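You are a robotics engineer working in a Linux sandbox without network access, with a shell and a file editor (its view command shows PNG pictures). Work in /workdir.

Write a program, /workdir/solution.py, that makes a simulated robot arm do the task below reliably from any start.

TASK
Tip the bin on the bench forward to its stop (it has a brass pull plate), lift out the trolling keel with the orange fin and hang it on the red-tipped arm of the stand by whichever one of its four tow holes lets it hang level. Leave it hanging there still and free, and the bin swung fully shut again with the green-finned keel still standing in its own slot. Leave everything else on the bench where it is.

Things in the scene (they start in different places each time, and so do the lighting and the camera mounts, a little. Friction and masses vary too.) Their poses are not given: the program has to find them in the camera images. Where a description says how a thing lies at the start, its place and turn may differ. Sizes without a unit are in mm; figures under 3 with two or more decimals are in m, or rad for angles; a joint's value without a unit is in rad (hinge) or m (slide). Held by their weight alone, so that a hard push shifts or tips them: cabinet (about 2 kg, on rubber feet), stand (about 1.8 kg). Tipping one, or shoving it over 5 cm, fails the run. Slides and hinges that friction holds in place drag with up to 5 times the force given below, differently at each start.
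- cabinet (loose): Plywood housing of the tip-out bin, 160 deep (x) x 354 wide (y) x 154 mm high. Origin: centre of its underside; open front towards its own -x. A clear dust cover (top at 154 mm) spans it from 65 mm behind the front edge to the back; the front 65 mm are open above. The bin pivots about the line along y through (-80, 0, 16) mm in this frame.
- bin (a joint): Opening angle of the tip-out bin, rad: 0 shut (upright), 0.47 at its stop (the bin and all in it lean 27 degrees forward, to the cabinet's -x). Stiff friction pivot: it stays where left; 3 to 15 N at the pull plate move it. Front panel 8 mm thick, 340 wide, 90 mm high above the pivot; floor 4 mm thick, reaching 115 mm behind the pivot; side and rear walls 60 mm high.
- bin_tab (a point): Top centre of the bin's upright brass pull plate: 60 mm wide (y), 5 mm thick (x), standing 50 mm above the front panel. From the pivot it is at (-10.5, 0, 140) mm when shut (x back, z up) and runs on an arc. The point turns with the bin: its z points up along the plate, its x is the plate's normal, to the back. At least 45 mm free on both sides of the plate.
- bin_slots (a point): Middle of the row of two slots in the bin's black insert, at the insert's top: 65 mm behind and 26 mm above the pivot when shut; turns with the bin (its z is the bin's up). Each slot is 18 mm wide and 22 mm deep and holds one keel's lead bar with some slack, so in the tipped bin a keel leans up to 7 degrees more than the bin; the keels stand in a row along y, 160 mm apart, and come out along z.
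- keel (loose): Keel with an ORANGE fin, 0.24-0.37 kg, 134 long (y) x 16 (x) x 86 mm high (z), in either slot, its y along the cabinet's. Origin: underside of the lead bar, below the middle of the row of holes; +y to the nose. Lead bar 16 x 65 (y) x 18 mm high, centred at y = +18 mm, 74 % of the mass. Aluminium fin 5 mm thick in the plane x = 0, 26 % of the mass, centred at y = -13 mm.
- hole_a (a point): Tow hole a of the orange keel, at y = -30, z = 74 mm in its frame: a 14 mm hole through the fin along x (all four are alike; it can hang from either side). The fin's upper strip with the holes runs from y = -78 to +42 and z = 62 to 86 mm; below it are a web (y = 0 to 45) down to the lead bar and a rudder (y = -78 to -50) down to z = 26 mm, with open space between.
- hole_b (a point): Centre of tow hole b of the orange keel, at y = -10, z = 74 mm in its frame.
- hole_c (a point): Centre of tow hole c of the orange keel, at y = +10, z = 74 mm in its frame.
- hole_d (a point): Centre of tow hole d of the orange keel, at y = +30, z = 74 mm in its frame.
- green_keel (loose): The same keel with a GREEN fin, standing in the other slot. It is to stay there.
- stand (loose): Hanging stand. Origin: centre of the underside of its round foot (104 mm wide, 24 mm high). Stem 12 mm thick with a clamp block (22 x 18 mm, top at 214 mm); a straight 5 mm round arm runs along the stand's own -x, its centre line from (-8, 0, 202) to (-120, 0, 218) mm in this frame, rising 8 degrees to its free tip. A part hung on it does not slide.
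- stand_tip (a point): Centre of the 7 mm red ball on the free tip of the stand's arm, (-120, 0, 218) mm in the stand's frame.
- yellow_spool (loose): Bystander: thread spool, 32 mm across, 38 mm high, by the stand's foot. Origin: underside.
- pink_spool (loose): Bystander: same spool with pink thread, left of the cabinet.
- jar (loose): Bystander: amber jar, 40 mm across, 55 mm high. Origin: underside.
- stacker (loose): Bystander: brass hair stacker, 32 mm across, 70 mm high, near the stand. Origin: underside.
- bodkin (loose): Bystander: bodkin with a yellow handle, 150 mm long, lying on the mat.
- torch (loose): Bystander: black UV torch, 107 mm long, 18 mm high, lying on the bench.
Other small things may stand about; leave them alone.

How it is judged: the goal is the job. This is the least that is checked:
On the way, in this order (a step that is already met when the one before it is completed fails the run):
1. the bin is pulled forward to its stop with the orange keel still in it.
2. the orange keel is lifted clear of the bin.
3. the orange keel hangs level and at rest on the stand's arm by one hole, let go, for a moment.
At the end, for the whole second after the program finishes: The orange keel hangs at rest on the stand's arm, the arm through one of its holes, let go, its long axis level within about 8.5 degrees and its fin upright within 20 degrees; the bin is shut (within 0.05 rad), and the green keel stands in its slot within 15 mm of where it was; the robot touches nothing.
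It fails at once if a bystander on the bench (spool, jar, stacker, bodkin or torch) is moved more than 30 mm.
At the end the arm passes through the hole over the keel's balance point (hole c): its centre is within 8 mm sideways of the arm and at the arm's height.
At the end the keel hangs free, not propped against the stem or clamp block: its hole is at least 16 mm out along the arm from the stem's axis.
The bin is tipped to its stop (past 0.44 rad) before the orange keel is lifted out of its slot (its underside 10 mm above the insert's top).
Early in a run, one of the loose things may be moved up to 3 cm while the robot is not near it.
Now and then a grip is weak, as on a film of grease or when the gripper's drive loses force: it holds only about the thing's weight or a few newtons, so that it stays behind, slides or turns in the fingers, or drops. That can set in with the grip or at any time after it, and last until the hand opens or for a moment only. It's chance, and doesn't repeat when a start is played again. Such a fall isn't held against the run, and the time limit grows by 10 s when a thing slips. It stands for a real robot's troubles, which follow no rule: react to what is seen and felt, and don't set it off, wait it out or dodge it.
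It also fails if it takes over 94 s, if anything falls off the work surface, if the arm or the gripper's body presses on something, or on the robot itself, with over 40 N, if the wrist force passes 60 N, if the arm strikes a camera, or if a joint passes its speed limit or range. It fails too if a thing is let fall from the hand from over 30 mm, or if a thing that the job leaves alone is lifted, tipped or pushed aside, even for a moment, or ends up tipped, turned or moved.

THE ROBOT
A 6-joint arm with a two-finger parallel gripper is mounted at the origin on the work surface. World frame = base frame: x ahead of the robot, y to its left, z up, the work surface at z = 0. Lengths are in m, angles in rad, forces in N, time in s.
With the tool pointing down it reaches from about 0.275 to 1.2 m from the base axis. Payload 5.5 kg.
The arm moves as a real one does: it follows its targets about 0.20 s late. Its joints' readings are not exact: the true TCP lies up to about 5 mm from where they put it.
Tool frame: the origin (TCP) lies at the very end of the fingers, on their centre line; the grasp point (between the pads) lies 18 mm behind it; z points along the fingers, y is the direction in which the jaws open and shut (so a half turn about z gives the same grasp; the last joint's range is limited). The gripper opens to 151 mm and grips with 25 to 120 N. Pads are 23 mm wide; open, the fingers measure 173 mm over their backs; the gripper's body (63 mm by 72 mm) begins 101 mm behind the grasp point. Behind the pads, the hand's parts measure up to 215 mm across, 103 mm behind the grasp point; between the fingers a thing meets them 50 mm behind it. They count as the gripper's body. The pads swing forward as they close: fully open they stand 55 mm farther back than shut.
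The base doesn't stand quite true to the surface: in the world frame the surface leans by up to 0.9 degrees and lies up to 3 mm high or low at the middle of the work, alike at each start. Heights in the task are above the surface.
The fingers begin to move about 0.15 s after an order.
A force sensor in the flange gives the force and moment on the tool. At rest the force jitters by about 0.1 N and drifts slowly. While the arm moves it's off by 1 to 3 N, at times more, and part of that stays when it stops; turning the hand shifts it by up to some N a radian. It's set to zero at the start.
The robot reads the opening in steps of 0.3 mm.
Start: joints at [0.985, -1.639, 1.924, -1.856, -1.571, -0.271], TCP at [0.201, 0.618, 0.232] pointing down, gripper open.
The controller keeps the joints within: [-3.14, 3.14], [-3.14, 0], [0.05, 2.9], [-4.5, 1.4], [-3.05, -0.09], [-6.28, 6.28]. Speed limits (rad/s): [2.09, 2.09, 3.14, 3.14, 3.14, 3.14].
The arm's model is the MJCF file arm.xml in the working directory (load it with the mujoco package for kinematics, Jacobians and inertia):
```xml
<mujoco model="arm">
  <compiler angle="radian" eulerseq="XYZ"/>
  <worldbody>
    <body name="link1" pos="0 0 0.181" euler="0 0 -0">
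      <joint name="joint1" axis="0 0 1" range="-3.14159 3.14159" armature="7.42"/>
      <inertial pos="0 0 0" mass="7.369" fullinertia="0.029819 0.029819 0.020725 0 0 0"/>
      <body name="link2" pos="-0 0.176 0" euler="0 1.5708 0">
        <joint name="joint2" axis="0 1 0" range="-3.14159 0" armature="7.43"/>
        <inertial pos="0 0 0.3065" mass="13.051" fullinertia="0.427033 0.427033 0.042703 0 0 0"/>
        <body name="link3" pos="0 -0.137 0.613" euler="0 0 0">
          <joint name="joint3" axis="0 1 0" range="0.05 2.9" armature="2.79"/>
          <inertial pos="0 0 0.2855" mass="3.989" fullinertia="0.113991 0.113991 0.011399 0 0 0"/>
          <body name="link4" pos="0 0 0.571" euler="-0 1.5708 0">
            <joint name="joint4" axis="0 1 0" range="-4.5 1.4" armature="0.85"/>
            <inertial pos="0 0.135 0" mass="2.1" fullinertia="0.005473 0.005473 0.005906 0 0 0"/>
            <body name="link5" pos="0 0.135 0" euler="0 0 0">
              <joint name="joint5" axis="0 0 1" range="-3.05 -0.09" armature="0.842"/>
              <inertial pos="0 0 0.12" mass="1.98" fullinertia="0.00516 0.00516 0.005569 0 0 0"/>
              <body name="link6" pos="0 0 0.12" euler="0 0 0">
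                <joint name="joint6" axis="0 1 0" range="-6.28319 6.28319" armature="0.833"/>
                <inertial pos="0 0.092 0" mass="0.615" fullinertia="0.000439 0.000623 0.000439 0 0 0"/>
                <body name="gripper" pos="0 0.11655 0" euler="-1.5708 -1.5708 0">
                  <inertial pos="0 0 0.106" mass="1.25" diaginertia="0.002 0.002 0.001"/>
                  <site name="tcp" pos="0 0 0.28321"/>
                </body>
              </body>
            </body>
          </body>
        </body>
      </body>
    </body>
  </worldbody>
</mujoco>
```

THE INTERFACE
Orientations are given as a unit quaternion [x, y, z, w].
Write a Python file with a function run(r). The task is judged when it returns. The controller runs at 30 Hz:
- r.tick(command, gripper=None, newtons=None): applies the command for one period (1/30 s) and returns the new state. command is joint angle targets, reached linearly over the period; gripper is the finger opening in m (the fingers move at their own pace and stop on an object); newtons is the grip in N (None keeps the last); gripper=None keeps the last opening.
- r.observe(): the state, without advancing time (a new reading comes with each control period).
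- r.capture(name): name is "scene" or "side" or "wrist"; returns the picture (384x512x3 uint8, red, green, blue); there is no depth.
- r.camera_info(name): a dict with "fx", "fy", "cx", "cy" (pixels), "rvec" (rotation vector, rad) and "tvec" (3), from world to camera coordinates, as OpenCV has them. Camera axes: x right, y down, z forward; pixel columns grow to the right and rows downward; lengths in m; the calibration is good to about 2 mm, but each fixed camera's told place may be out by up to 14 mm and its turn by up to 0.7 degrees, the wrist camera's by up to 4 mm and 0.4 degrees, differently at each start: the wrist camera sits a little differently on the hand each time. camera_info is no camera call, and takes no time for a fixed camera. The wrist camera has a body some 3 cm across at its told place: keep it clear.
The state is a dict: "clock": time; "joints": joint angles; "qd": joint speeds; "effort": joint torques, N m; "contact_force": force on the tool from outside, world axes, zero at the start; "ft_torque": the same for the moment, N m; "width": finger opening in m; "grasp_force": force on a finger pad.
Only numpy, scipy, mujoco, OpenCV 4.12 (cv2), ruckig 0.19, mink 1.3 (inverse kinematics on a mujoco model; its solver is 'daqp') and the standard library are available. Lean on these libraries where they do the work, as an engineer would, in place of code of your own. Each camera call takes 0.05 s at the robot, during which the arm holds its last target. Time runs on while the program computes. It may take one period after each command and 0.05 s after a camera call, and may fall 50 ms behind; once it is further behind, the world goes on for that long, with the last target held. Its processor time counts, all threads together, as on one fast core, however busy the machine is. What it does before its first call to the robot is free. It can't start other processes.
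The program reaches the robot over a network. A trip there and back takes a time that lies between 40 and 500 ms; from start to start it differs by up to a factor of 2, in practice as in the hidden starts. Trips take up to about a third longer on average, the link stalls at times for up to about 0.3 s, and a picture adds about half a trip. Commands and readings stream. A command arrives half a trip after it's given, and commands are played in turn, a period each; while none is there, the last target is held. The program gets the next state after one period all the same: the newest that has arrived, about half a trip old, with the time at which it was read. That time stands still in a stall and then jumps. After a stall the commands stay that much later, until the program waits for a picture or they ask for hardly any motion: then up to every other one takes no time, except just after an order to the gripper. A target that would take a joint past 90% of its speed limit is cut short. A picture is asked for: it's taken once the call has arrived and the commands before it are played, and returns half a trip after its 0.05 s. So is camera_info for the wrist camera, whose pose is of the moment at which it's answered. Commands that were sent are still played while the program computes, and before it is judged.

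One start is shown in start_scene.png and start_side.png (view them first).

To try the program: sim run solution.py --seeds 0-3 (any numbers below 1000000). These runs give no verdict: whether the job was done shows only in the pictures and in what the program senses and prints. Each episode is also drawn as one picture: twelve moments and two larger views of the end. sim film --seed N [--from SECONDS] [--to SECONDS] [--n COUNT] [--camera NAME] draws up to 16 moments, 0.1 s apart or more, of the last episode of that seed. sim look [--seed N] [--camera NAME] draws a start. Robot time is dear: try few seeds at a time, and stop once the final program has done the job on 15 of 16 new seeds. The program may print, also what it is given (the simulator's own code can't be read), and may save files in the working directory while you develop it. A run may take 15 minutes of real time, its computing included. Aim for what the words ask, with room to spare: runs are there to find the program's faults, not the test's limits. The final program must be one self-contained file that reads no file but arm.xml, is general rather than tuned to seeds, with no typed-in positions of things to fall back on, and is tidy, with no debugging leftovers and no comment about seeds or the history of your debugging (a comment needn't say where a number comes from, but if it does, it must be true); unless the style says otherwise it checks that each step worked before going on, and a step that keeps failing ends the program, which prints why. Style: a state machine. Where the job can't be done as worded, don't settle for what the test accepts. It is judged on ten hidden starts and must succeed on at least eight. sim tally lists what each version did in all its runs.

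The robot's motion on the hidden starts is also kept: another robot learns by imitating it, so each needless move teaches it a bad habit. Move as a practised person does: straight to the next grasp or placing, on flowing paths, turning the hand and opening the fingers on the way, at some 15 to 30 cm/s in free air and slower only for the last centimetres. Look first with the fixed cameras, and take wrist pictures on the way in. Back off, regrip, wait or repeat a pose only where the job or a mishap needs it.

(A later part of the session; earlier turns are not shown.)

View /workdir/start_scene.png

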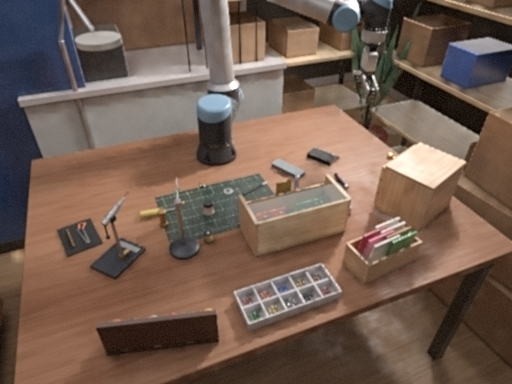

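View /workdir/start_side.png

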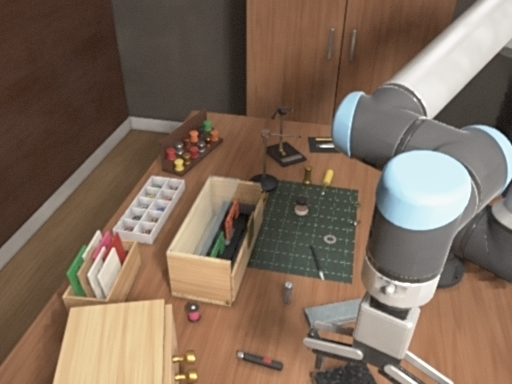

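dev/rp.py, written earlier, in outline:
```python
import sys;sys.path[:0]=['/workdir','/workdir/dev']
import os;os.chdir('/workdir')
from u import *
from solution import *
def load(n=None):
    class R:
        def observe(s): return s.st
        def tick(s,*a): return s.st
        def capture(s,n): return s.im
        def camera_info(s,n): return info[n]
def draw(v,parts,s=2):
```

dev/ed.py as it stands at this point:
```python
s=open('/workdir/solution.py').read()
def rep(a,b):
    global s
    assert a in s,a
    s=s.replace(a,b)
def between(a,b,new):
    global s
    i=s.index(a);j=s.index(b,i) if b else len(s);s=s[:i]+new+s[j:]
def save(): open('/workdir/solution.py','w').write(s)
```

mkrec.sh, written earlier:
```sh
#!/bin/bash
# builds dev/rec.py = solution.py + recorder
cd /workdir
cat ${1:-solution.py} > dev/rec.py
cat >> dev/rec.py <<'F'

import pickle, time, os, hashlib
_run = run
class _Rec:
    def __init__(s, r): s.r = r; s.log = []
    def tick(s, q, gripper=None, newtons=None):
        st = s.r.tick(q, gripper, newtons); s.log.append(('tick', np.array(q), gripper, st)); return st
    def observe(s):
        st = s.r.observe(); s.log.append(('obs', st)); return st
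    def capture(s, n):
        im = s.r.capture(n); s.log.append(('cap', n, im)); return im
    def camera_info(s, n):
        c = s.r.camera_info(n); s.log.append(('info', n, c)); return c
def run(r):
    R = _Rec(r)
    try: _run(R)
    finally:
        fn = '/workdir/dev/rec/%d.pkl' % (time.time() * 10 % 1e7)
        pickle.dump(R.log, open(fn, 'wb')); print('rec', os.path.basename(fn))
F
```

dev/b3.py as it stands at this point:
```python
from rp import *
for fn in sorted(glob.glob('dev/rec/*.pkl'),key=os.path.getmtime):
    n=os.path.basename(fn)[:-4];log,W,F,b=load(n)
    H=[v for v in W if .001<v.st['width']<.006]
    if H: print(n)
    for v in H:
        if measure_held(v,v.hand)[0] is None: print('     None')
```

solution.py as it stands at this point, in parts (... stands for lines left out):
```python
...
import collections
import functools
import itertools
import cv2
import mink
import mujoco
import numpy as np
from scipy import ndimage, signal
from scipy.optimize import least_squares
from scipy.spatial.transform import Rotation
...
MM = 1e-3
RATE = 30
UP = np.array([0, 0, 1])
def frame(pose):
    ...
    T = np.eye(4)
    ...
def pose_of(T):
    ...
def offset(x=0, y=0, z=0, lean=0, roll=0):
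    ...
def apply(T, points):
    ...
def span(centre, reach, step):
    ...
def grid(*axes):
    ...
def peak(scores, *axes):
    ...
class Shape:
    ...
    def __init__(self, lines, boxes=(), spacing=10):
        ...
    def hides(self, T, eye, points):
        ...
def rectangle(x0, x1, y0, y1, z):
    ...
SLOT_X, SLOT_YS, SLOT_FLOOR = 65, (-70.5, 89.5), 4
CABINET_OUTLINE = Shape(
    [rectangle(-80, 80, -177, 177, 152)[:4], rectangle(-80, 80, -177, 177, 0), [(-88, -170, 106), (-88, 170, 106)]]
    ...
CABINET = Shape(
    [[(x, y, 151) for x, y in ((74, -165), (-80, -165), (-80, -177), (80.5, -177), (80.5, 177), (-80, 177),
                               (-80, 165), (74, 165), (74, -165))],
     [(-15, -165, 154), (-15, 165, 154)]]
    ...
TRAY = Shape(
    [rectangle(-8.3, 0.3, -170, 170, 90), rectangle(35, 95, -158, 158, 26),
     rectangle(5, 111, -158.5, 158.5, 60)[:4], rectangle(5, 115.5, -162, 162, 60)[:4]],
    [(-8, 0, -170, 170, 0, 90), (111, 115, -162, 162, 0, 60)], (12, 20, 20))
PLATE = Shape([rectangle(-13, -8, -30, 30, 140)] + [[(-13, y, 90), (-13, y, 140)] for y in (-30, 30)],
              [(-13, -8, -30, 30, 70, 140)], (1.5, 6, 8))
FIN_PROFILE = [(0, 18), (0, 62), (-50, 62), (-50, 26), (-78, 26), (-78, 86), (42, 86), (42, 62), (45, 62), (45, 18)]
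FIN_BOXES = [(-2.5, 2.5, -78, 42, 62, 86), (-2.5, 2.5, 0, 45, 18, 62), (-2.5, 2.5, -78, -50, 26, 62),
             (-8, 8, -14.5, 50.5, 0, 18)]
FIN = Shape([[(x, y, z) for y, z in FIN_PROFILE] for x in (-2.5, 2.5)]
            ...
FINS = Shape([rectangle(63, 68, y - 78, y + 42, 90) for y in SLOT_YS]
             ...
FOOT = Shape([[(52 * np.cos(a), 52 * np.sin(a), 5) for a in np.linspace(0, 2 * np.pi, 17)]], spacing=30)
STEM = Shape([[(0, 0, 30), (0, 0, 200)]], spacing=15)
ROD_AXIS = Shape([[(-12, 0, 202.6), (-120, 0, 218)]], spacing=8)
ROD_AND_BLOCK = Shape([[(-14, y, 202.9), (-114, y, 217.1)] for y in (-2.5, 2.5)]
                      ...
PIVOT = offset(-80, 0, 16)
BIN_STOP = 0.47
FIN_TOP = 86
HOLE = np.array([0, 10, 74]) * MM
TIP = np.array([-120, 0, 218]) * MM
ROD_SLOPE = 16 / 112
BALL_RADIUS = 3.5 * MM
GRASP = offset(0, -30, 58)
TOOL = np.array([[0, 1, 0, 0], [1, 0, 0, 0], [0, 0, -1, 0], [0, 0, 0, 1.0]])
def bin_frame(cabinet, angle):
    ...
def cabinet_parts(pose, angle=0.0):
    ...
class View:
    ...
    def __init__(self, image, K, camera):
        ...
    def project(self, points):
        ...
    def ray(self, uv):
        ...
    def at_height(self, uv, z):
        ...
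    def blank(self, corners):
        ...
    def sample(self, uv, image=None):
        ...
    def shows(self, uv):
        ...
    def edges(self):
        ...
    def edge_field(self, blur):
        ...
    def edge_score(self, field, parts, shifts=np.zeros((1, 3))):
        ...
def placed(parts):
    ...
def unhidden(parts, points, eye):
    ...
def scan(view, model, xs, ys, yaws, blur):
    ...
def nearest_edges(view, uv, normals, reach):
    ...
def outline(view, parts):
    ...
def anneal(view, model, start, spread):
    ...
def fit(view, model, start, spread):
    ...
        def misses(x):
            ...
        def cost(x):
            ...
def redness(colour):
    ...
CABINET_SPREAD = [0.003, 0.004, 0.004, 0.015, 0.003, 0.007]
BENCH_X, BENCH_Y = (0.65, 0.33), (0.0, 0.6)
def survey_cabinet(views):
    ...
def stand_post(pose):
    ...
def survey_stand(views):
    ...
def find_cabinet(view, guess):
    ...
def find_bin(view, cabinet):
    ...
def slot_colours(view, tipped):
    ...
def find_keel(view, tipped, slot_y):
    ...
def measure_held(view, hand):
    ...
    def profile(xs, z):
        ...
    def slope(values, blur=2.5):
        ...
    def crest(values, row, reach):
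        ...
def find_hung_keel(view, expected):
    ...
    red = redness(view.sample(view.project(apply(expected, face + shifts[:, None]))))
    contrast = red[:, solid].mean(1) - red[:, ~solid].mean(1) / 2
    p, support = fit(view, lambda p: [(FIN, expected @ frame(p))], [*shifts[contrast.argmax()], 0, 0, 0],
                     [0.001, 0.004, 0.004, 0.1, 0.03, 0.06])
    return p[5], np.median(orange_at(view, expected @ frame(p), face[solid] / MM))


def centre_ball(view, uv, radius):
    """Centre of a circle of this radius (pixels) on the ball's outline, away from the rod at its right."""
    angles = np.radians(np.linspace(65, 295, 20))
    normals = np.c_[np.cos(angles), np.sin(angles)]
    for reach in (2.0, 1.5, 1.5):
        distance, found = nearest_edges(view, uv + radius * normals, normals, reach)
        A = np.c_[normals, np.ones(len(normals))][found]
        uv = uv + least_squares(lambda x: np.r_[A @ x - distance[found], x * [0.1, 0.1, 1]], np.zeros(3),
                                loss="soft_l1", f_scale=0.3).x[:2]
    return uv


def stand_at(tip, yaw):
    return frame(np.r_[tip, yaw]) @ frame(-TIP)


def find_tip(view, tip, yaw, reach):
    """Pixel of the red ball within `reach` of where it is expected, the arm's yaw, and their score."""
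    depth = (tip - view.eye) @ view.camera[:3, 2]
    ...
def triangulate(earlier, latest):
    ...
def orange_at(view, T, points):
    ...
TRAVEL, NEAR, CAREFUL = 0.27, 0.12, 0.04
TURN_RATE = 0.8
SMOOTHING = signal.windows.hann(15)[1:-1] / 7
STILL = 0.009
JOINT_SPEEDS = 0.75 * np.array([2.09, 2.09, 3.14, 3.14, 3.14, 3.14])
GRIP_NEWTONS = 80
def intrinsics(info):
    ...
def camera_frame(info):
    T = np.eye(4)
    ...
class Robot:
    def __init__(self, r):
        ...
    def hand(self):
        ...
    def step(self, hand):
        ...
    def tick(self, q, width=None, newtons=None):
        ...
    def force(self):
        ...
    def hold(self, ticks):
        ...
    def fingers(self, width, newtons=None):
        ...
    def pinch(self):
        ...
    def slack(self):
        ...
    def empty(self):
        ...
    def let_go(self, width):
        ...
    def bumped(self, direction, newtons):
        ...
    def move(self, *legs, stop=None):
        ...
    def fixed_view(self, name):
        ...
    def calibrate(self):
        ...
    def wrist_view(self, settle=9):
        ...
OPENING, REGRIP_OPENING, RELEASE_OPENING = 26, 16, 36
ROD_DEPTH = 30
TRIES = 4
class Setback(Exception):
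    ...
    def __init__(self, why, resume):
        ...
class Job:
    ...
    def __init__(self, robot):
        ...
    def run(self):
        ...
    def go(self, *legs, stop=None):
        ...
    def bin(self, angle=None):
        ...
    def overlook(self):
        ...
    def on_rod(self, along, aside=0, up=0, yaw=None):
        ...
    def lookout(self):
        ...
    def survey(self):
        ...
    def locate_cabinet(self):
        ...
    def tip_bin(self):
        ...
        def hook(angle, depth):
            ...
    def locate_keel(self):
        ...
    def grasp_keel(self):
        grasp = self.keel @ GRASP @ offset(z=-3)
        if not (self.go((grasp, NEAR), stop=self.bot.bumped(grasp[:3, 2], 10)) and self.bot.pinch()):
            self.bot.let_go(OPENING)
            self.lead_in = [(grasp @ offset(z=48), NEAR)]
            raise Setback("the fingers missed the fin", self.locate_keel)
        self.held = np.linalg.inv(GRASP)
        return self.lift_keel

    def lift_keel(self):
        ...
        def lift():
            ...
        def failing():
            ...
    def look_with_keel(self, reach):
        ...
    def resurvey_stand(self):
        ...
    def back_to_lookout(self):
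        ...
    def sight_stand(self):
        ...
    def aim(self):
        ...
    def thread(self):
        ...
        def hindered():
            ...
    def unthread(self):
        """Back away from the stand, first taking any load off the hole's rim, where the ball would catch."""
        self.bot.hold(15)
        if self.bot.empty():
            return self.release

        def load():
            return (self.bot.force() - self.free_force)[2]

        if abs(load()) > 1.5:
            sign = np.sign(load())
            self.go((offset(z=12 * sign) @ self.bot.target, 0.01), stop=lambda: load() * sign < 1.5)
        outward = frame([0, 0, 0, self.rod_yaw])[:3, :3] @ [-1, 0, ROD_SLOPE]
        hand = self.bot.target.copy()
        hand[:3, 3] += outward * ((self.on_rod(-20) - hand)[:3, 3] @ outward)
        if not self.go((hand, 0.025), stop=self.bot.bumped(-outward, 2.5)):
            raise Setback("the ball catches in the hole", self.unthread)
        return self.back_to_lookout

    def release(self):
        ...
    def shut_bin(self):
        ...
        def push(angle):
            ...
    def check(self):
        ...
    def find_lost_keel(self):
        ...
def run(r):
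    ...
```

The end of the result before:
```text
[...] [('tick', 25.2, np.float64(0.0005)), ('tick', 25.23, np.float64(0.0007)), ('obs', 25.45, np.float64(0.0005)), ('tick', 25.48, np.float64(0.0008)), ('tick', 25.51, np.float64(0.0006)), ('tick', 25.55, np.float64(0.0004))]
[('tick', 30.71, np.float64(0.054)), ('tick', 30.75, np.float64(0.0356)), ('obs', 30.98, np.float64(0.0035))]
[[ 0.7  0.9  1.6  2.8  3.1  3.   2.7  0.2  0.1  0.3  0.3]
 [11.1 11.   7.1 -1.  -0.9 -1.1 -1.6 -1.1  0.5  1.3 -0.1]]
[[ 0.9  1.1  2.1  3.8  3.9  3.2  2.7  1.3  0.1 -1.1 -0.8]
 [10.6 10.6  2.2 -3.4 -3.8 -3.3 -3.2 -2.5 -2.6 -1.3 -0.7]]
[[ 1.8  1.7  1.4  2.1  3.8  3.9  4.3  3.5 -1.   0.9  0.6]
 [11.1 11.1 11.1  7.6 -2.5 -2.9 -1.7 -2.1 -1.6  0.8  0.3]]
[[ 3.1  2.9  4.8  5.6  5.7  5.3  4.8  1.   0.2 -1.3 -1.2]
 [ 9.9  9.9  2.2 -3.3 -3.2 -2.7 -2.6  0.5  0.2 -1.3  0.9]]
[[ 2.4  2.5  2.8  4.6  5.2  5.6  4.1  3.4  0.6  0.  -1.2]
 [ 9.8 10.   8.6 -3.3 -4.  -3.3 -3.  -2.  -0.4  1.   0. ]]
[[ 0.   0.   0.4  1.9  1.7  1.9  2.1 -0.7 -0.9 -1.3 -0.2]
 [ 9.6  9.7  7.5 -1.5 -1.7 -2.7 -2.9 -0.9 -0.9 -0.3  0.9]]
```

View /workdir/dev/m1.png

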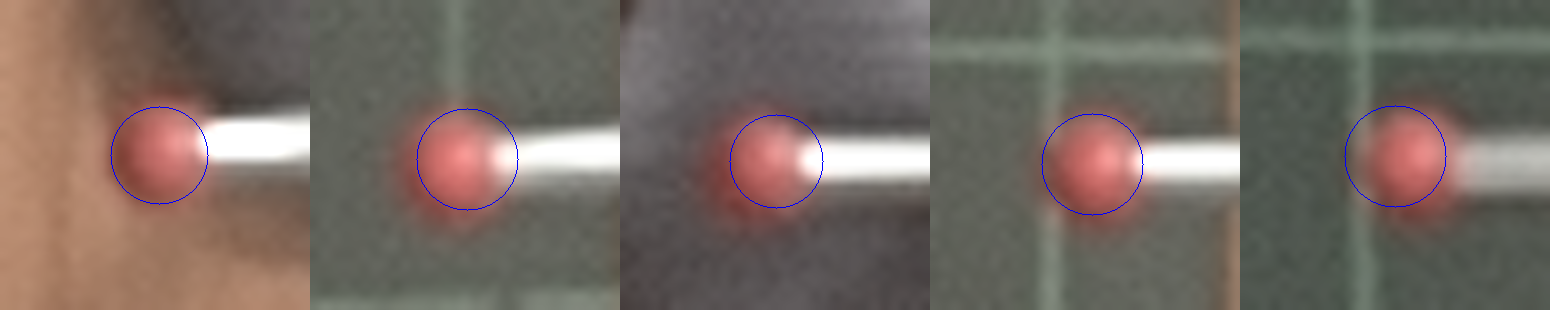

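```bash
cd /workdir/dev; cat > b4.py <<'E'
from rp import *
import solution,io,contextlib
D=[]
for fn in sorted(glob.glob('dev/rec/*.pkl')):
    n=os.path.basename(fn)[:-4]
    try: log,W,F,b=load(n)
    except Exception as e: continue
    H=[v for v in W if 0.001<v.st['width']<0.006 and v.hand[2,3]>0.17]
    if len(H)<2: continue
    st,_=survey_stand(F[:2]);tip=apply(frame(st),TIP)
    cab=find_cabinet(W[0],survey_cabinet(F[:2])[0])[0]
    S=[]
    for v in H:
        sc,uv,yaw=find_tip(v,tip,st[3],0.06)
        if uv is not None and sc>.3: v.__dict__.pop('edges',None);S.append((v,uv))
    if len(S)>=2: D.append((n,cab[2],S))
pickle.dump(D,open('dev/tips.pkl','wb'));print(len(D))
E
python b4.py; cat > b5.py <<'E'
from rp import *
D=pickle.load(open('dev/tips.pkl','rb'))
def cen(lo,hi,norm,R=1.8):
  def f(v,uv):
    rad=v.K[0,0]*.0035/((v.at_height(uv,.221)-v.eye)@v.camera[:3,2])
    r,g,b=np.moveaxis(v.image,-1,0)
    red=(r-2*g+b)/((r+g+b+60) if norm else 1)
    d=span(0,R*rad,0.5);G=grid(d,d);rr=np.linalg.norm(G,axis=-1)/rad
    for _ in range(3):
        p=v.sample(uv+G,red);top=np.median(p[rr<.6])
        w=np.clip((p/top-lo)/(hi-lo),0,1)*(rr<R)
        uv=uv+(G*w[...,None]).sum((0,1))/w.sum()
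    return uv
  return f
M={'old':lambda v,uv:uv}
for norm in (0,1):
  for lo,hi in((.3,.7),(.25,.5),(.4,.6),(.2,1)): M[f'{norm} {lo} {hi}']=cen(lo,hi,norm)
if __name__=='__main__':
 for k,f in M.items():
    A=[]
    for n,cz,S in D:
        s=[(v,f(v,uv)) for v,uv in S]
        t,m=triangulate(s[0],s[1]);z2=triangulate(s[1],s[2])[0][2] if len(s)==3 else np.nan
        A.append([t[2]*1e3,(t[2]-cz)*1e3,(t[2]-z2)*1e3,m*1e3,*(s[1][1]-S[1][1])])
    A=np.array(A);print(k,np.nanmedian(A,0).round(2),np.nanstd(A,0).round(2),np.nanmedian(abs(A-np.nanmedian(A,0)),0).round(2))
    if k in('old','1 0.3 0.7'):print(A[:,:3].T.round(1))
E
python b5.py
```

```text
18
old [219.59 217.77  -0.66   0.71   0.     0.  ] [2.19 2.56 4.61 0.79 0.   0.  ] [1.5  1.81 0.95 0.49 0.   0.  ]
[[219.2 218.  217.4 217.1 219.8 214.7 214.8 219.4 221.  216.1 220.8 221.2 220.6 222.1 220.9 217.7 220.7 219.9]
 [217.5 217.5 216.7 220.  218.  215.7 212.8 211.3 219.2 217.6 220.8 220.7 215.  218.6 218.4 214.9 219.5 219.7]
 [ 15.3  -1.5  -6.3   1.3  -0.7  -4.1   nan   nan  -2.1  -3.9  -0.6   0.3  -0.2  -0.8  -0.6   nan  -2.5  -0.2]]
0 0.3 0.7 [220.29 218.67  -1.67   0.16  -0.03  -0.48] [2.15 1.87 4.68 0.7  0.54 0.62] [1.37 1.24 1.41 0.12 0.36 0.13]
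0 0.25 0.5 [220.41 218.65  -1.51   0.18  -0.1   -0.42] [2.19 1.97 4.82 0.69 0.55 0.61] [1.23 1.27 1.43 0.11 0.36 0.13]
0 0.4 0.6 [220.32 218.7   -1.93   0.16  -0.01  -0.48] [2.14 1.85 4.68 0.7  0.54 0.62] [1.36 1.27 1.19 0.13 0.36 0.13]
0 0.2 1 [220.48 218.72  -1.55   0.19  -0.14  -0.46] [2.16 1.95 4.8  0.7  0.54 0.61] [1.23 1.23 1.34 0.1  0.34 0.12]
1 0.3 0.7 [219.98 218.68  -2.48   0.29  -0.32  -0.2 ] [2.07 2.06 4.9  0.65 0.57 0.58] [1.37 1.15 1.48 0.11 0.23 0.21]
[[220.  219.6 218.  215.5 216.7 216.2 217.4 220.7 221.  217.8 220.  219.6 220.8 223.4 220.5 221.7 221.8 220. ]
 [218.3 219.1 217.4 218.4 215.  217.2 215.4 212.6 219.1 219.2 219.9 219.1 215.2 219.9 217.9 219.  220.5 219.8]
 [ 15.8  -0.3  -4.6  -3.4  -7.4  -3.    nan   nan  -0.7  -2.5  -0.7  -2.5  -2.7   0.   -2.8   nan  -2.1  -1. ]]
1 0.25 0.5 [219.93 218.53  -2.45   0.25  -0.3   -0.31] [2.15 2.15 4.92 0.66 0.56 0.59] [1.34 1.34 1.72 0.13 0.24 0.18]
1 0.4 0.6 [219.96 218.66  -2.29   0.3   -0.3   -0.19] [2.07 2.05 4.9  0.64 0.58 0.57] [1.36 1.15 1.19 0.12 0.25 0.21]
1 0.2 1 [219.97 218.35  -2.31   0.25  -0.37  -0.12] [2.05 2.1  4.93 0.66 0.57 0.57] [1.09 1.   1.66 0.11 0.28 0.21]
```

```bash
cd /workdir/dev; python - <<'E'
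from b5 import *
ims=[]
for k in ('old','0 0.3 0.7','0 0.2 1','1 0.3 0.7'):
    f=M[k];A=[]
    for n,cz,S in D[-10:]:
        s=[(v,f(v,uv)) for v,uv in S]
        t,m=triangulate(s[0],s[1]);z2=triangulate(s[-2],s[-1])[0][2];z3=triangulate(s[0],s[-1])[0][2]
        A.append([t[2]*1e3,z2*1e3,z3*1e3,cz*1e3+218,m*1e3])
        if k=='0 0.3 0.7':
          for v,uv in s[:3]:
            u,w=np.int32(uv);c=cv2.resize(v.image[w-10:w+11,u-10:u+11,::-1].astype(np.uint8),None,fx=8,fy=8,interpolation=cv2.INTER_CUBIC)
            cv2.circle(c,tuple(np.int32((uv-[u-10,w-10]+.5)*8)),int(8*v.K[0,0]*.0042/(v.eye[2]-.221)),(255,0,0),1);ims.append(c)
    print(k);print(np.array(A).T.round(1))
mont(ims,9,'dev/m1.png')
E
```

View /workdir/dev/m1.png

```text
old
[[221.  216.1 220.8 221.2 220.6 222.1 220.9 217.7 220.7 219.9]
 [223.2 220.  221.4 220.9 220.7 222.9 221.6 226.8 223.2 220.1]
 [221.9 218.1 221.1 221.  221.2 222.5 221.3 210.3 221.8 219.8]
 [219.8 216.6 218.1 218.5 223.6 221.5 220.5 220.8 219.2 218.2]
 [  1.3   0.1   0.5   0.7   1.1   0.    0.9   0.7   0.3   0.8]]
0 0.3 0.7
[[221.6 217.5 220.3 220.6 222.5 223.4 221.  221.3 222.2 220.3]
 [221.8 220.6 221.2 222.3 223.8 223.5 223.6 222.6 224.1 221. ]
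 [221.7 219.1 220.6 221.3 223.1 223.5 222.1 207.2 223.  220.6]
 [219.8 216.6 218.1 218.5 223.6 221.5 220.5 220.8 219.2 218.2]
 [  0.    0.1   0.3   0.3   0.    0.1   0.    0.    0.3   0.2]]
0 0.2 1
[[221.8 217.3 220.4 220.7 222.5 223.5 221.  220.8 222.3 220.5]
 [221.3 220.6 220.9 222.2 223.8 223.5 223.7 222.6 224.3 220.7]
 [221.7 219.  220.6 221.3 223.1 223.5 222.1 206.9 223.1 220.6]
 [219.8 216.6 218.1 218.5 223.6 221.5 220.5 220.8 219.2 218.2]
 [  0.    0.1   0.2   0.3   0.    0.1   0.    0.1   0.3   0.2]]
1 0.3 0.7
[[221.  217.8 220.  219.6 220.8 223.4 220.5 221.7 221.8 220. ]
 [221.7 220.4 220.7 222.1 223.5 223.4 223.3 222.2 223.8 221. ]
 [221.3 219.1 220.2 220.7 222.  223.5 221.7 207.  222.6 220.3]
 [219.8 216.6 218.1 218.5 223.6 221.5 220.5 220.8 219.2 218.2]
 [  0.    0.6   0.3   0.3   0.1   0.3   0.    0.3   0.3   0.1]]
```

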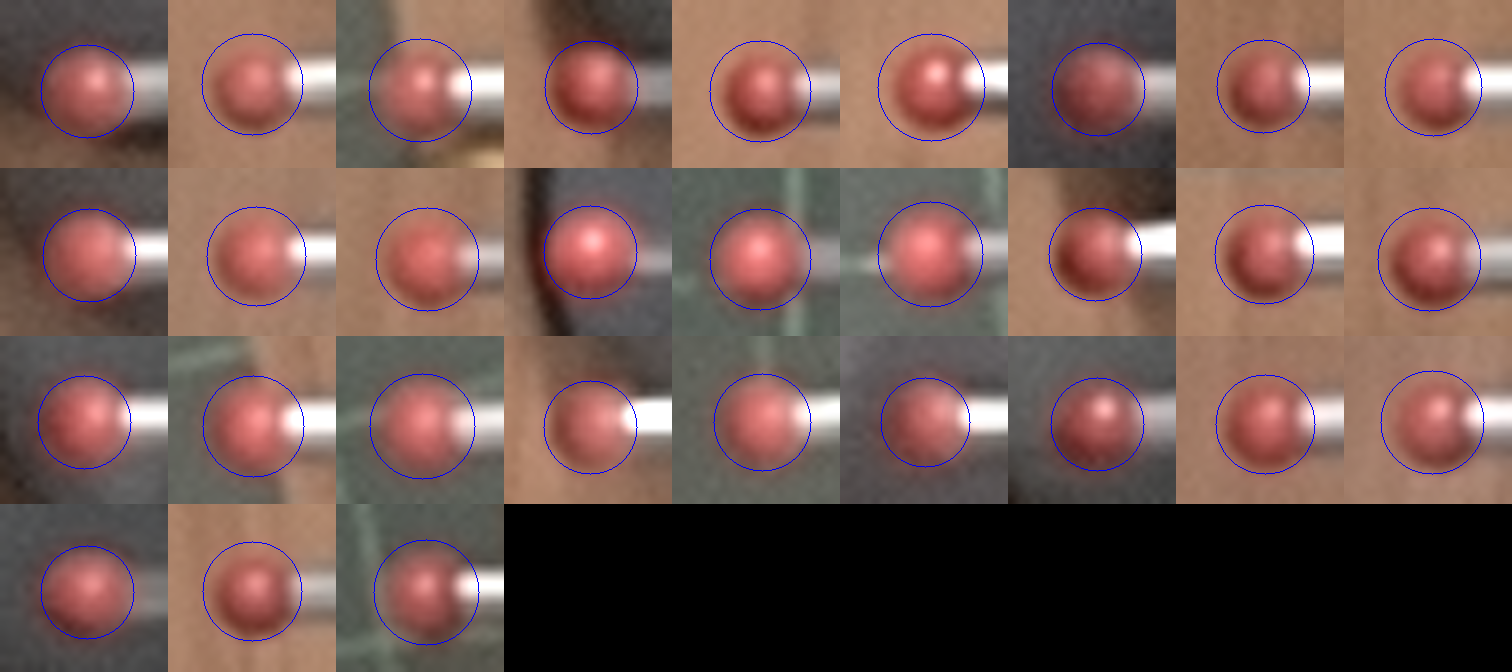

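```bash
cd /workdir/dev; python - <<'E'
from ed import *
between("def centre_ball(","def stand_at(",'''def centre_ball(view, uv, radius):
    """Centroid of the red patch near a pixel. Colour is used since shading and mat lines mislead an edge fit."""
    red = view.image @ np.float32([1, -2, 1])
    window = grid(*[span(0, 1.8 * radius, 0.5)] * 2)
    distance = np.linalg.norm(window, axis=-1) / radius
    for _ in range(3):
        patch = view.sample(uv + window, red)
        level = max(np.median(patch[distance < 0.6]), 10)
        weight = (np.clip(patch / level - 0.3, 0, 0.4) + 1e-6) * (distance < 1.8)
        uv = uv + np.tensordot(weight, window) / weight.sum()
    return uv


''')
rep("grasp = self.keel @ GRASP @ offset(z=-3)","grasp = self.keel @ GRASP @ offset(x=0.8, z=-3)")
rep("stop=self.bot.bumped(-outward, 2.5)):","stop=lambda: (self.free_force - self.bot.force()) @ outward > 2.5):")
save()
E
cd ..; dev/mkrec.sh; sim run dev/rec.py --seeds 21-26 | grep -v "^ *[0-9.]* [a-z_]*$"
```

```text
seed 21: ran (26.48 s, 0.64 s of it while the program computed)
  peaks (forces smoothed over 0.04 s; joint_speed as a share of its limit): {'wrist_N': 19.56, 'joint_speed': 0.38}
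  printed:
         [0.665 0.12  0.    0.225 0.    0.   ] 0.85819185 [ 0.632 -0.198  0.     0.     0.     0.   ] 1.3243259 [0.0004 0.0803 0.2239]
         [ 0.6823  0.119   0.0007  0.2432  0.0041 -0.0015] 0.6415094339622641 [-0.1955  0.3564]
         [ 0.6794  0.1192  0.0025  0.2402 -0.0062 -0.0041] 0.46746377797367067 0.7431192660550459
         [ 0.0629  0.0881  0.0061 -0.0018 -0.0344 -0.0039] 0.8202247191011236 0.10537802
         held [ 29.8   -62.206   0.01    4.142   0.526  74.906   7.72 ]
         0.48694044 [404.9913 116.7383] 0.012 58.38161863587743
         held [ 29.8   -62.206   0.01    4.165   0.526  77.135   7.714]
         0.63888377 [286.26   151.6631] 0.012 58.386787768509976
         [ 0.5146 -0.1968  0.2217] 0.00023759213504702343
         0.7170402 [-0.0001 -0.0002  0.    ] 0.97995216 [-0.4454  0.1654 -2.642 ]
         0.12777214
         [ 0.6807  0.1198  0.0021  0.2424  0.0044 -0.0022] -0.0045162596635786294 0.7745098039215687
         -0.17473099 -0.024508617264898464 0.11560654
    done: the keel hangs level and the bin is shut
    rec 220152372.pkl
seed 22: ran (20.77 s, 0.46 s of it while the program computed)
  peaks (forces smoothed over 0.04 s; joint_speed as a share of its limit): {'wrist_N': 21.45, 'joint_speed': 0.41}
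  printed:
         [0.59  0.18  0.    0.075 0.    0.   ] 0.6579863 [ 0.56  -0.222  0.    -0.12   0.     0.   ] 1.1006813 [-0.0001  0.0803  0.2239]
         [ 0.5985  0.1817 -0.0008  0.093  -0.0017 -0.0173] 0.6352459016393442 [-0.1807  0.2835]
         [ 0.5981  0.1814 -0.0003  0.0998 -0.0035 -0.0038] 0.46015013028050267 0.7096774193548387
         [ 0.0635  0.0919  0.006  -0.0003 -0.0261 -0.0006] 0.7912087912087912 0.11314143
         held [ 29.    -62.733   0.065   2.804   0.281  56.78    5.392]
         0.49200556 [409.6869 133.1067] -0.12 62.29866107809357
         held [ 34.4   -57.932   0.26    2.068   0.243  72.052   5.012]
    aim: the keel has turned in the fingers
    find_lost_keel: lost
    giving up: lost
    rec 220146519.pkl
seed 23: ran (26.04 s, 0.6 s of it while the program computed)
  peaks (forces smoothed over 0.04 s; joint_speed as a share of its limit): {'wrist_N': 21.93, 'joint_speed': 0.38}
  printed:
         [0.56 0.09 0.   0.   0.   0.  ] 0.89153486 [ 0.572 -0.27   0.     0.09   0.     0.   ] 1.1303124 [0.0004 0.0803 0.2239]
         [ 0.56    0.0787  0.0041 -0.0521  0.0009 -0.0138] 0.669683257918552 [-0.184   0.3021]
         [ 0.5569  0.0785  0.005  -0.0535 -0.0041 -0.0074] 0.460925952379029 0.7361111111111112
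         [ 0.0631  0.0917  0.0054  0.0006 -0.0324 -0.0025] 0.7777777777777778 0.112620294
         held [ 30.4   -60.295   0.01    5.11   -0.222  76.322   9.107]
         0.53437626 [394.1959 137.6872] 0.09 57.27136615350901
         held [ 30.2   -60.656   0.005   4.72   -0.348  76.963   8.324]
         0.6861191 [285.9519 150.8338] 0.102 57.273690324946074
         [ 0.4504 -0.2935  0.2226] 0.00016193270158980518
         0.7327981 [-0.0007 -0.0001  0.    ] 0.9696189 [-1.5694  1.8934 -2.4408]
         0.12681605
         [ 0.5592  0.0784  0.0053 -0.0491  0.0072 -0.0065] 0.000621247920868627 0.6796116504854369
         -0.17632803 -0.025174114557465058 0.10125832
    done: the keel hangs level and the bin is shut
    rec 220150205.pkl
seed 24: ran (26.22 s, 0.68 s of it while the program computed)
  peaks (forces smoothed over 0.04 s; joint_speed as a share of its limit): {'wrist_N': 19.11, 'joint_speed': 0.33}
  printed:
         [0.635 0.06  0.    0.075 0.    0.   ] 0.83115745 [ 0.584 -0.3    0.    -0.36   0.     0.   ] 1.1596949 [0.0042 0.0803 0.2239]
         [ 0.6216  0.0659 -0.0017  0.0337 -0.0015 -0.0005] 0.695067264573991 [ 0.2671 -0.1749]
         [ 0.6169  0.0643 -0.0002  0.0333 -0.0064 -0.0092] 0.4579153619392658 0.6276595744680851
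         [ 0.0635 -0.0693  0.0049 -0.0048 -0.0296 -0.0051] 0.8539325842696629 0.10483263
         held [ 30.2   -59.984   0.01    4.499  -0.272  75.805   4.633]
         0.58063734 [377.8602 126.9826] -0.32399999999999995 62.2487648319111
         held [ 30.6   -59.628   0.015   3.802   0.364  77.732   4.819]
         0.7618182 [283.0484 150.6039] -0.32399999999999995 62.265560676837595
         [ 0.4599 -0.2602  0.2182] 0.0004502022443696024
         0.6821935 [-0.0006  0.0001  0.    ] 0.98518324 [ 0.0342 -0.1029 -0.5798]
         0.12680209
         [ 0.6194  0.0659  0.0002  0.0316  0.003  -0.0025] 0.010903416226911404 0.7268518518518519
         -0.18704063 0.0262172632659397 0.11046278
    done: the keel hangs level and the bin is shut
    rec 220152559.pkl
seed 25: ran (26.58 s, 0.65 s of it while the program computed)
  peaks (forces smoothed over 0.04 s; joint_speed as a share of its limit): {'wrist_N': 16.78, 'joint_speed': 0.35}
  printed:
         [0.635 0.075 0.    0.    0.    0.   ] 0.9476525 [ 0.644 -0.324  0.    -0.06   0.     0.   ] 1.3074648 [0.0039 0.0803 0.2239]
         [ 0.6304  0.0725  0.0005 -0.0343 -0.0007 -0.011 ] 0.7217391304347827 [ 0.2975 -0.1664]
         [ 0.6266  0.0718  0.0007 -0.0397 -0.0103 -0.0143] 0.46771558596209206 0.7058823529411765
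         [ 0.0629 -0.071   0.0063  0.0035 -0.0371 -0.0033] 0.8522727272727273 0.10246999
         held [ 31.2   -60.921   0.015   4.863  -0.072  71.996   7.863]
         0.6516397 [394.1699 130.1374] -0.023999999999999994 58.37333426493469
         held [ 31.2   -61.567   0.015   4.709  -0.058  71.749   5.419]
         0.7818118 [282.2561 149.4292] -0.011999999999999993 58.38705402462665
         [ 0.5242 -0.325   0.2201] 0.00027115070304236044
         0.6615698 [-0.0003 -0.0002  0.    ] 0.98361504 [-0.1303 -0.0083 -1.0068]
         0.12451398
         [ 0.6286  0.0741  0.0026 -0.0339  0.004  -0.0078] -0.003455092705913869 0.794392523364486
         -0.17614712 -0.007604096295933156 0.12672034
    done: the keel hangs level and the bin is shut
    rec 220175673.pkl
seed 26: ran (26.17 s, 0.67 s of it while the program computed)
  peaks (forces smoothed over 0.04 s; joint_speed as a share of its limit): {'wrist_N': 19.35, 'joint_speed': 0.41}
  printed:
         [0.665 0.165 0.    0.15  0.    0.   ] 0.86183935 [ 0.65  -0.252  0.    -0.03   0.     0.   ] 1.3345268 [0.0022 0.0803 0.2239]
         [ 0.6696  0.1503  0.0013  0.1183 -0.0007 -0.0085] 0.6899563318777293 [-0.1771  0.316 ]
         [ 0.668   0.1508  0.0016  0.1145 -0.0095 -0.0055] 0.46642594879077093 0.8144796380090498
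         [ 0.0631  0.0893  0.0044 -0.0006 -0.0345 -0.0076] 0.8241758241758241 0.11117049
         held [ 30.4   -58.166   0.005   3.892   0.102  74.215   5.833]
         0.5905595 [387.378  138.6978] -0.054 61.23612366246107
         held [ 30.4   -57.854   0.005   4.001  -0.155  72.913   6.226]
         0.72686845 [284.9349 151.4085] -0.054 61.23768306802958
         [ 0.5242 -0.2619  0.2204] 0.00021047696947219005
         0.7811139 [-0.0006  0.0002  0.    ] 0.97867566 [-0.2494  0.0697 -2.1348]
         0.13247514
         [ 0.669   0.151   0.0019  0.1202  0.0052 -0.005 ] -0.007831258102709576 0.7511961722488039
         -0.17962356 0.06325452369374235 0.10679702
    done: the keel hangs level and the bin is shut
    rec 220179175.pkl
seed 21 drawn, picture: /workdir/pics/film_36_21.png
seed 22 drawn, picture: /workdir/pics/film_36_22.png
seed 23 drawn, picture: /workdir/pics/film_36_23.png
seed 24 drawn, picture: /workdir/pics/film_36_24.png
seed 25 drawn, picture: /workdir/pics/film_36_25.png
seed 26 drawn, picture: /workdir/pics/film_36_26.png
```

```bash
cd /workdir/dev; python - <<'E'
from rp import *
log,W,F,b=load('220146519')
trace(log,b,9.8,11.5,2)
ims=[]
for v in (W[2],W[3],W[4]):
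    held,_=measure_held(v,v.hand)
    im=draw(v,[(FIN,v.hand@held)],4)
    raw=draw(v,[],4)
    ims+= [raw[250:1300,850:1200],im[250:1300,850:1200]]
mont(ims,6,'dev/m1.png')
E
```

View /workdir/dev/m1.png

```text
9.80 [545.  238.8  99.9] [534.2 237.1 119.9] [ 1.  -0.9 -0.4] [-0.14  1.33  0.01] 25.9 0.0
9.87 [545.  238.8  99.8] [537.7 237.7 113.6] [ 1.1 -0.1  0.1] [-0.15  1.35 -0.03] 25.9 0.0
9.94 [545.  238.8  99.8] [540.7 238.2 107.8] [ 1.4 -0.7 -0.9] [-0.16  1.36 -0.  ] 25.9 0.0
10.01 [545.  238.8  99.8] [542.5 238.4 104.3] [ 1.7 -0.9 -0.5] [-0.16  1.36 -0.02] 25.9 0.0
10.07 [545.  238.8  99.8] [543.5 238.6 102.4] [ 1.8 -0.7 -0.2] [-0.17  1.37 -0.02] 25.9 0.0
10.14 [545.  238.8  99.8] [544.2 238.7 101. ] [ 1.6 -0.4 -0.2] [-0.15  1.36 -0.01] 25.9 0.0
10.21 [545.  238.8  99.8] [544.6 238.7 100.4] [ 0.9 -0.2 -0.1] [-0.15  1.36 -0.03] 19.7 0.0
10.27 [545.  238.8  99.8] [544.8 238.7 100.1] [ 1.2 -0.3  0.1] [-0.16  1.36 -0.02] 10.4 0.0
10.34 [545.  238.8  99.8] [545.3 238.8 100.4] [-0.9 -1.6  4.9] [-0.19  1.16 -0.19] 2.2 62.7
10.41 [545.  238.8  99.8] [545.4 238.8 100.4] [-2.3 -1.7  6.5] [-0.39  1.35 -0.25] 2.2 63.1
10.47 [544.9 238.8  99.9] [545.4 238.8 100.4] [-2.4 -1.8  6.7] [-0.41  1.37 -0.27] 2.2 63.1
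10.54 [544.6 238.7 100.6] [545.4 238.8 100.4] [-2.1 -2.1  6.8] [-0.41  1.37 -0.28] 2.2 63.1
10.61 [543.8 238.7 102.3] [545.4 238.7 100.4] [-2.3 -2.   6.8] [-0.43  1.35 -0.28] 2.2 63.1
10.68 [542.3 238.5 105.4] [545.4 238.8 100.4] [-2.5 -2.1  6.5] [-0.44  1.35 -0.27] 2.2 63.1
10.74 [540.3 238.3 109.5] [545.4 238.8 100.5] [-0.6 -1.5  4.8] [-0.31  1.09 -0.23] 2.2 62.9
10.81 [537.8 238.1 114.6] [545.1 238.8 100.5] [ 3.9  0.5 -2.5] [0.32 0.55 0.02] 2.2 62.6
10.88 [534.8 237.8 120.7] [544.5 238.8 101.1] [ 6.   0.8 -4.7] [ 0.1   0.07 -0.13] 2.5 62.9
10.94 [530.9 237.5 128.8] [543.7 238.6 102.7] [ 6.9 -0.4 -5.5] [-0.15 -0.04 -0.25] 2.5 63.0
11.01 [526.  237.  138.7] [542.4 238.4 105.3] [ 6.8 -0.2 -5.5] [-0.22  0.01 -0.27] 2.5 63.0
11.07 [520.5 236.5 150. ] [540.6 238.3 109. ] [ 6.8  0.9 -5. ] [-0.21  0.14 -0.25] 2.5 63.0
11.13 [514.8 235.8 161.9] [538.6 238.  113. ] [ 6.9  0.6 -5.5] [-0.23  0.25 -0.26] 2.5 63.1
11.21 [509.6 234.8 173.8] [535.3 237.7 119.6] [ 5.5  0.4 -5.3] [-0.26  0.46 -0.24] 2.5 63.1
11.26 [504.8 233.3 185.7] [532.4 237.5 124.9] [ 1.6 -0.2 -4.9] [-0.36  2.29  0.01] 2.2 62.7
11.33 [500.4 231.5 197.6] [527.4 237.1 134.6] [ 0.7 -0.6 -4.2] [-0.38  1.99 -0.03] 2.2 62.3
11.41 [496.3 229.4 209.4] [522.  236.5 146.1] [ 1.5 -0.1 -3.7] [-0.36  2.04 -0.01] 2.2 62.3
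11.46 [492.3 227.1 220.9] [518.2 236.  154.2] [ 0.5 -2.1 -6.4] [-0.37  2.05 -0.01] 2.2 62.3
Traceback (most recent call last):
  File "<stdin>", line 7, in <module>
ValueError: matmul: Input operand 1 does not have enough dimensions (has 0, gufunc core with signature (n?,k),(k,m?)->(n?,m?) requires 1)
```

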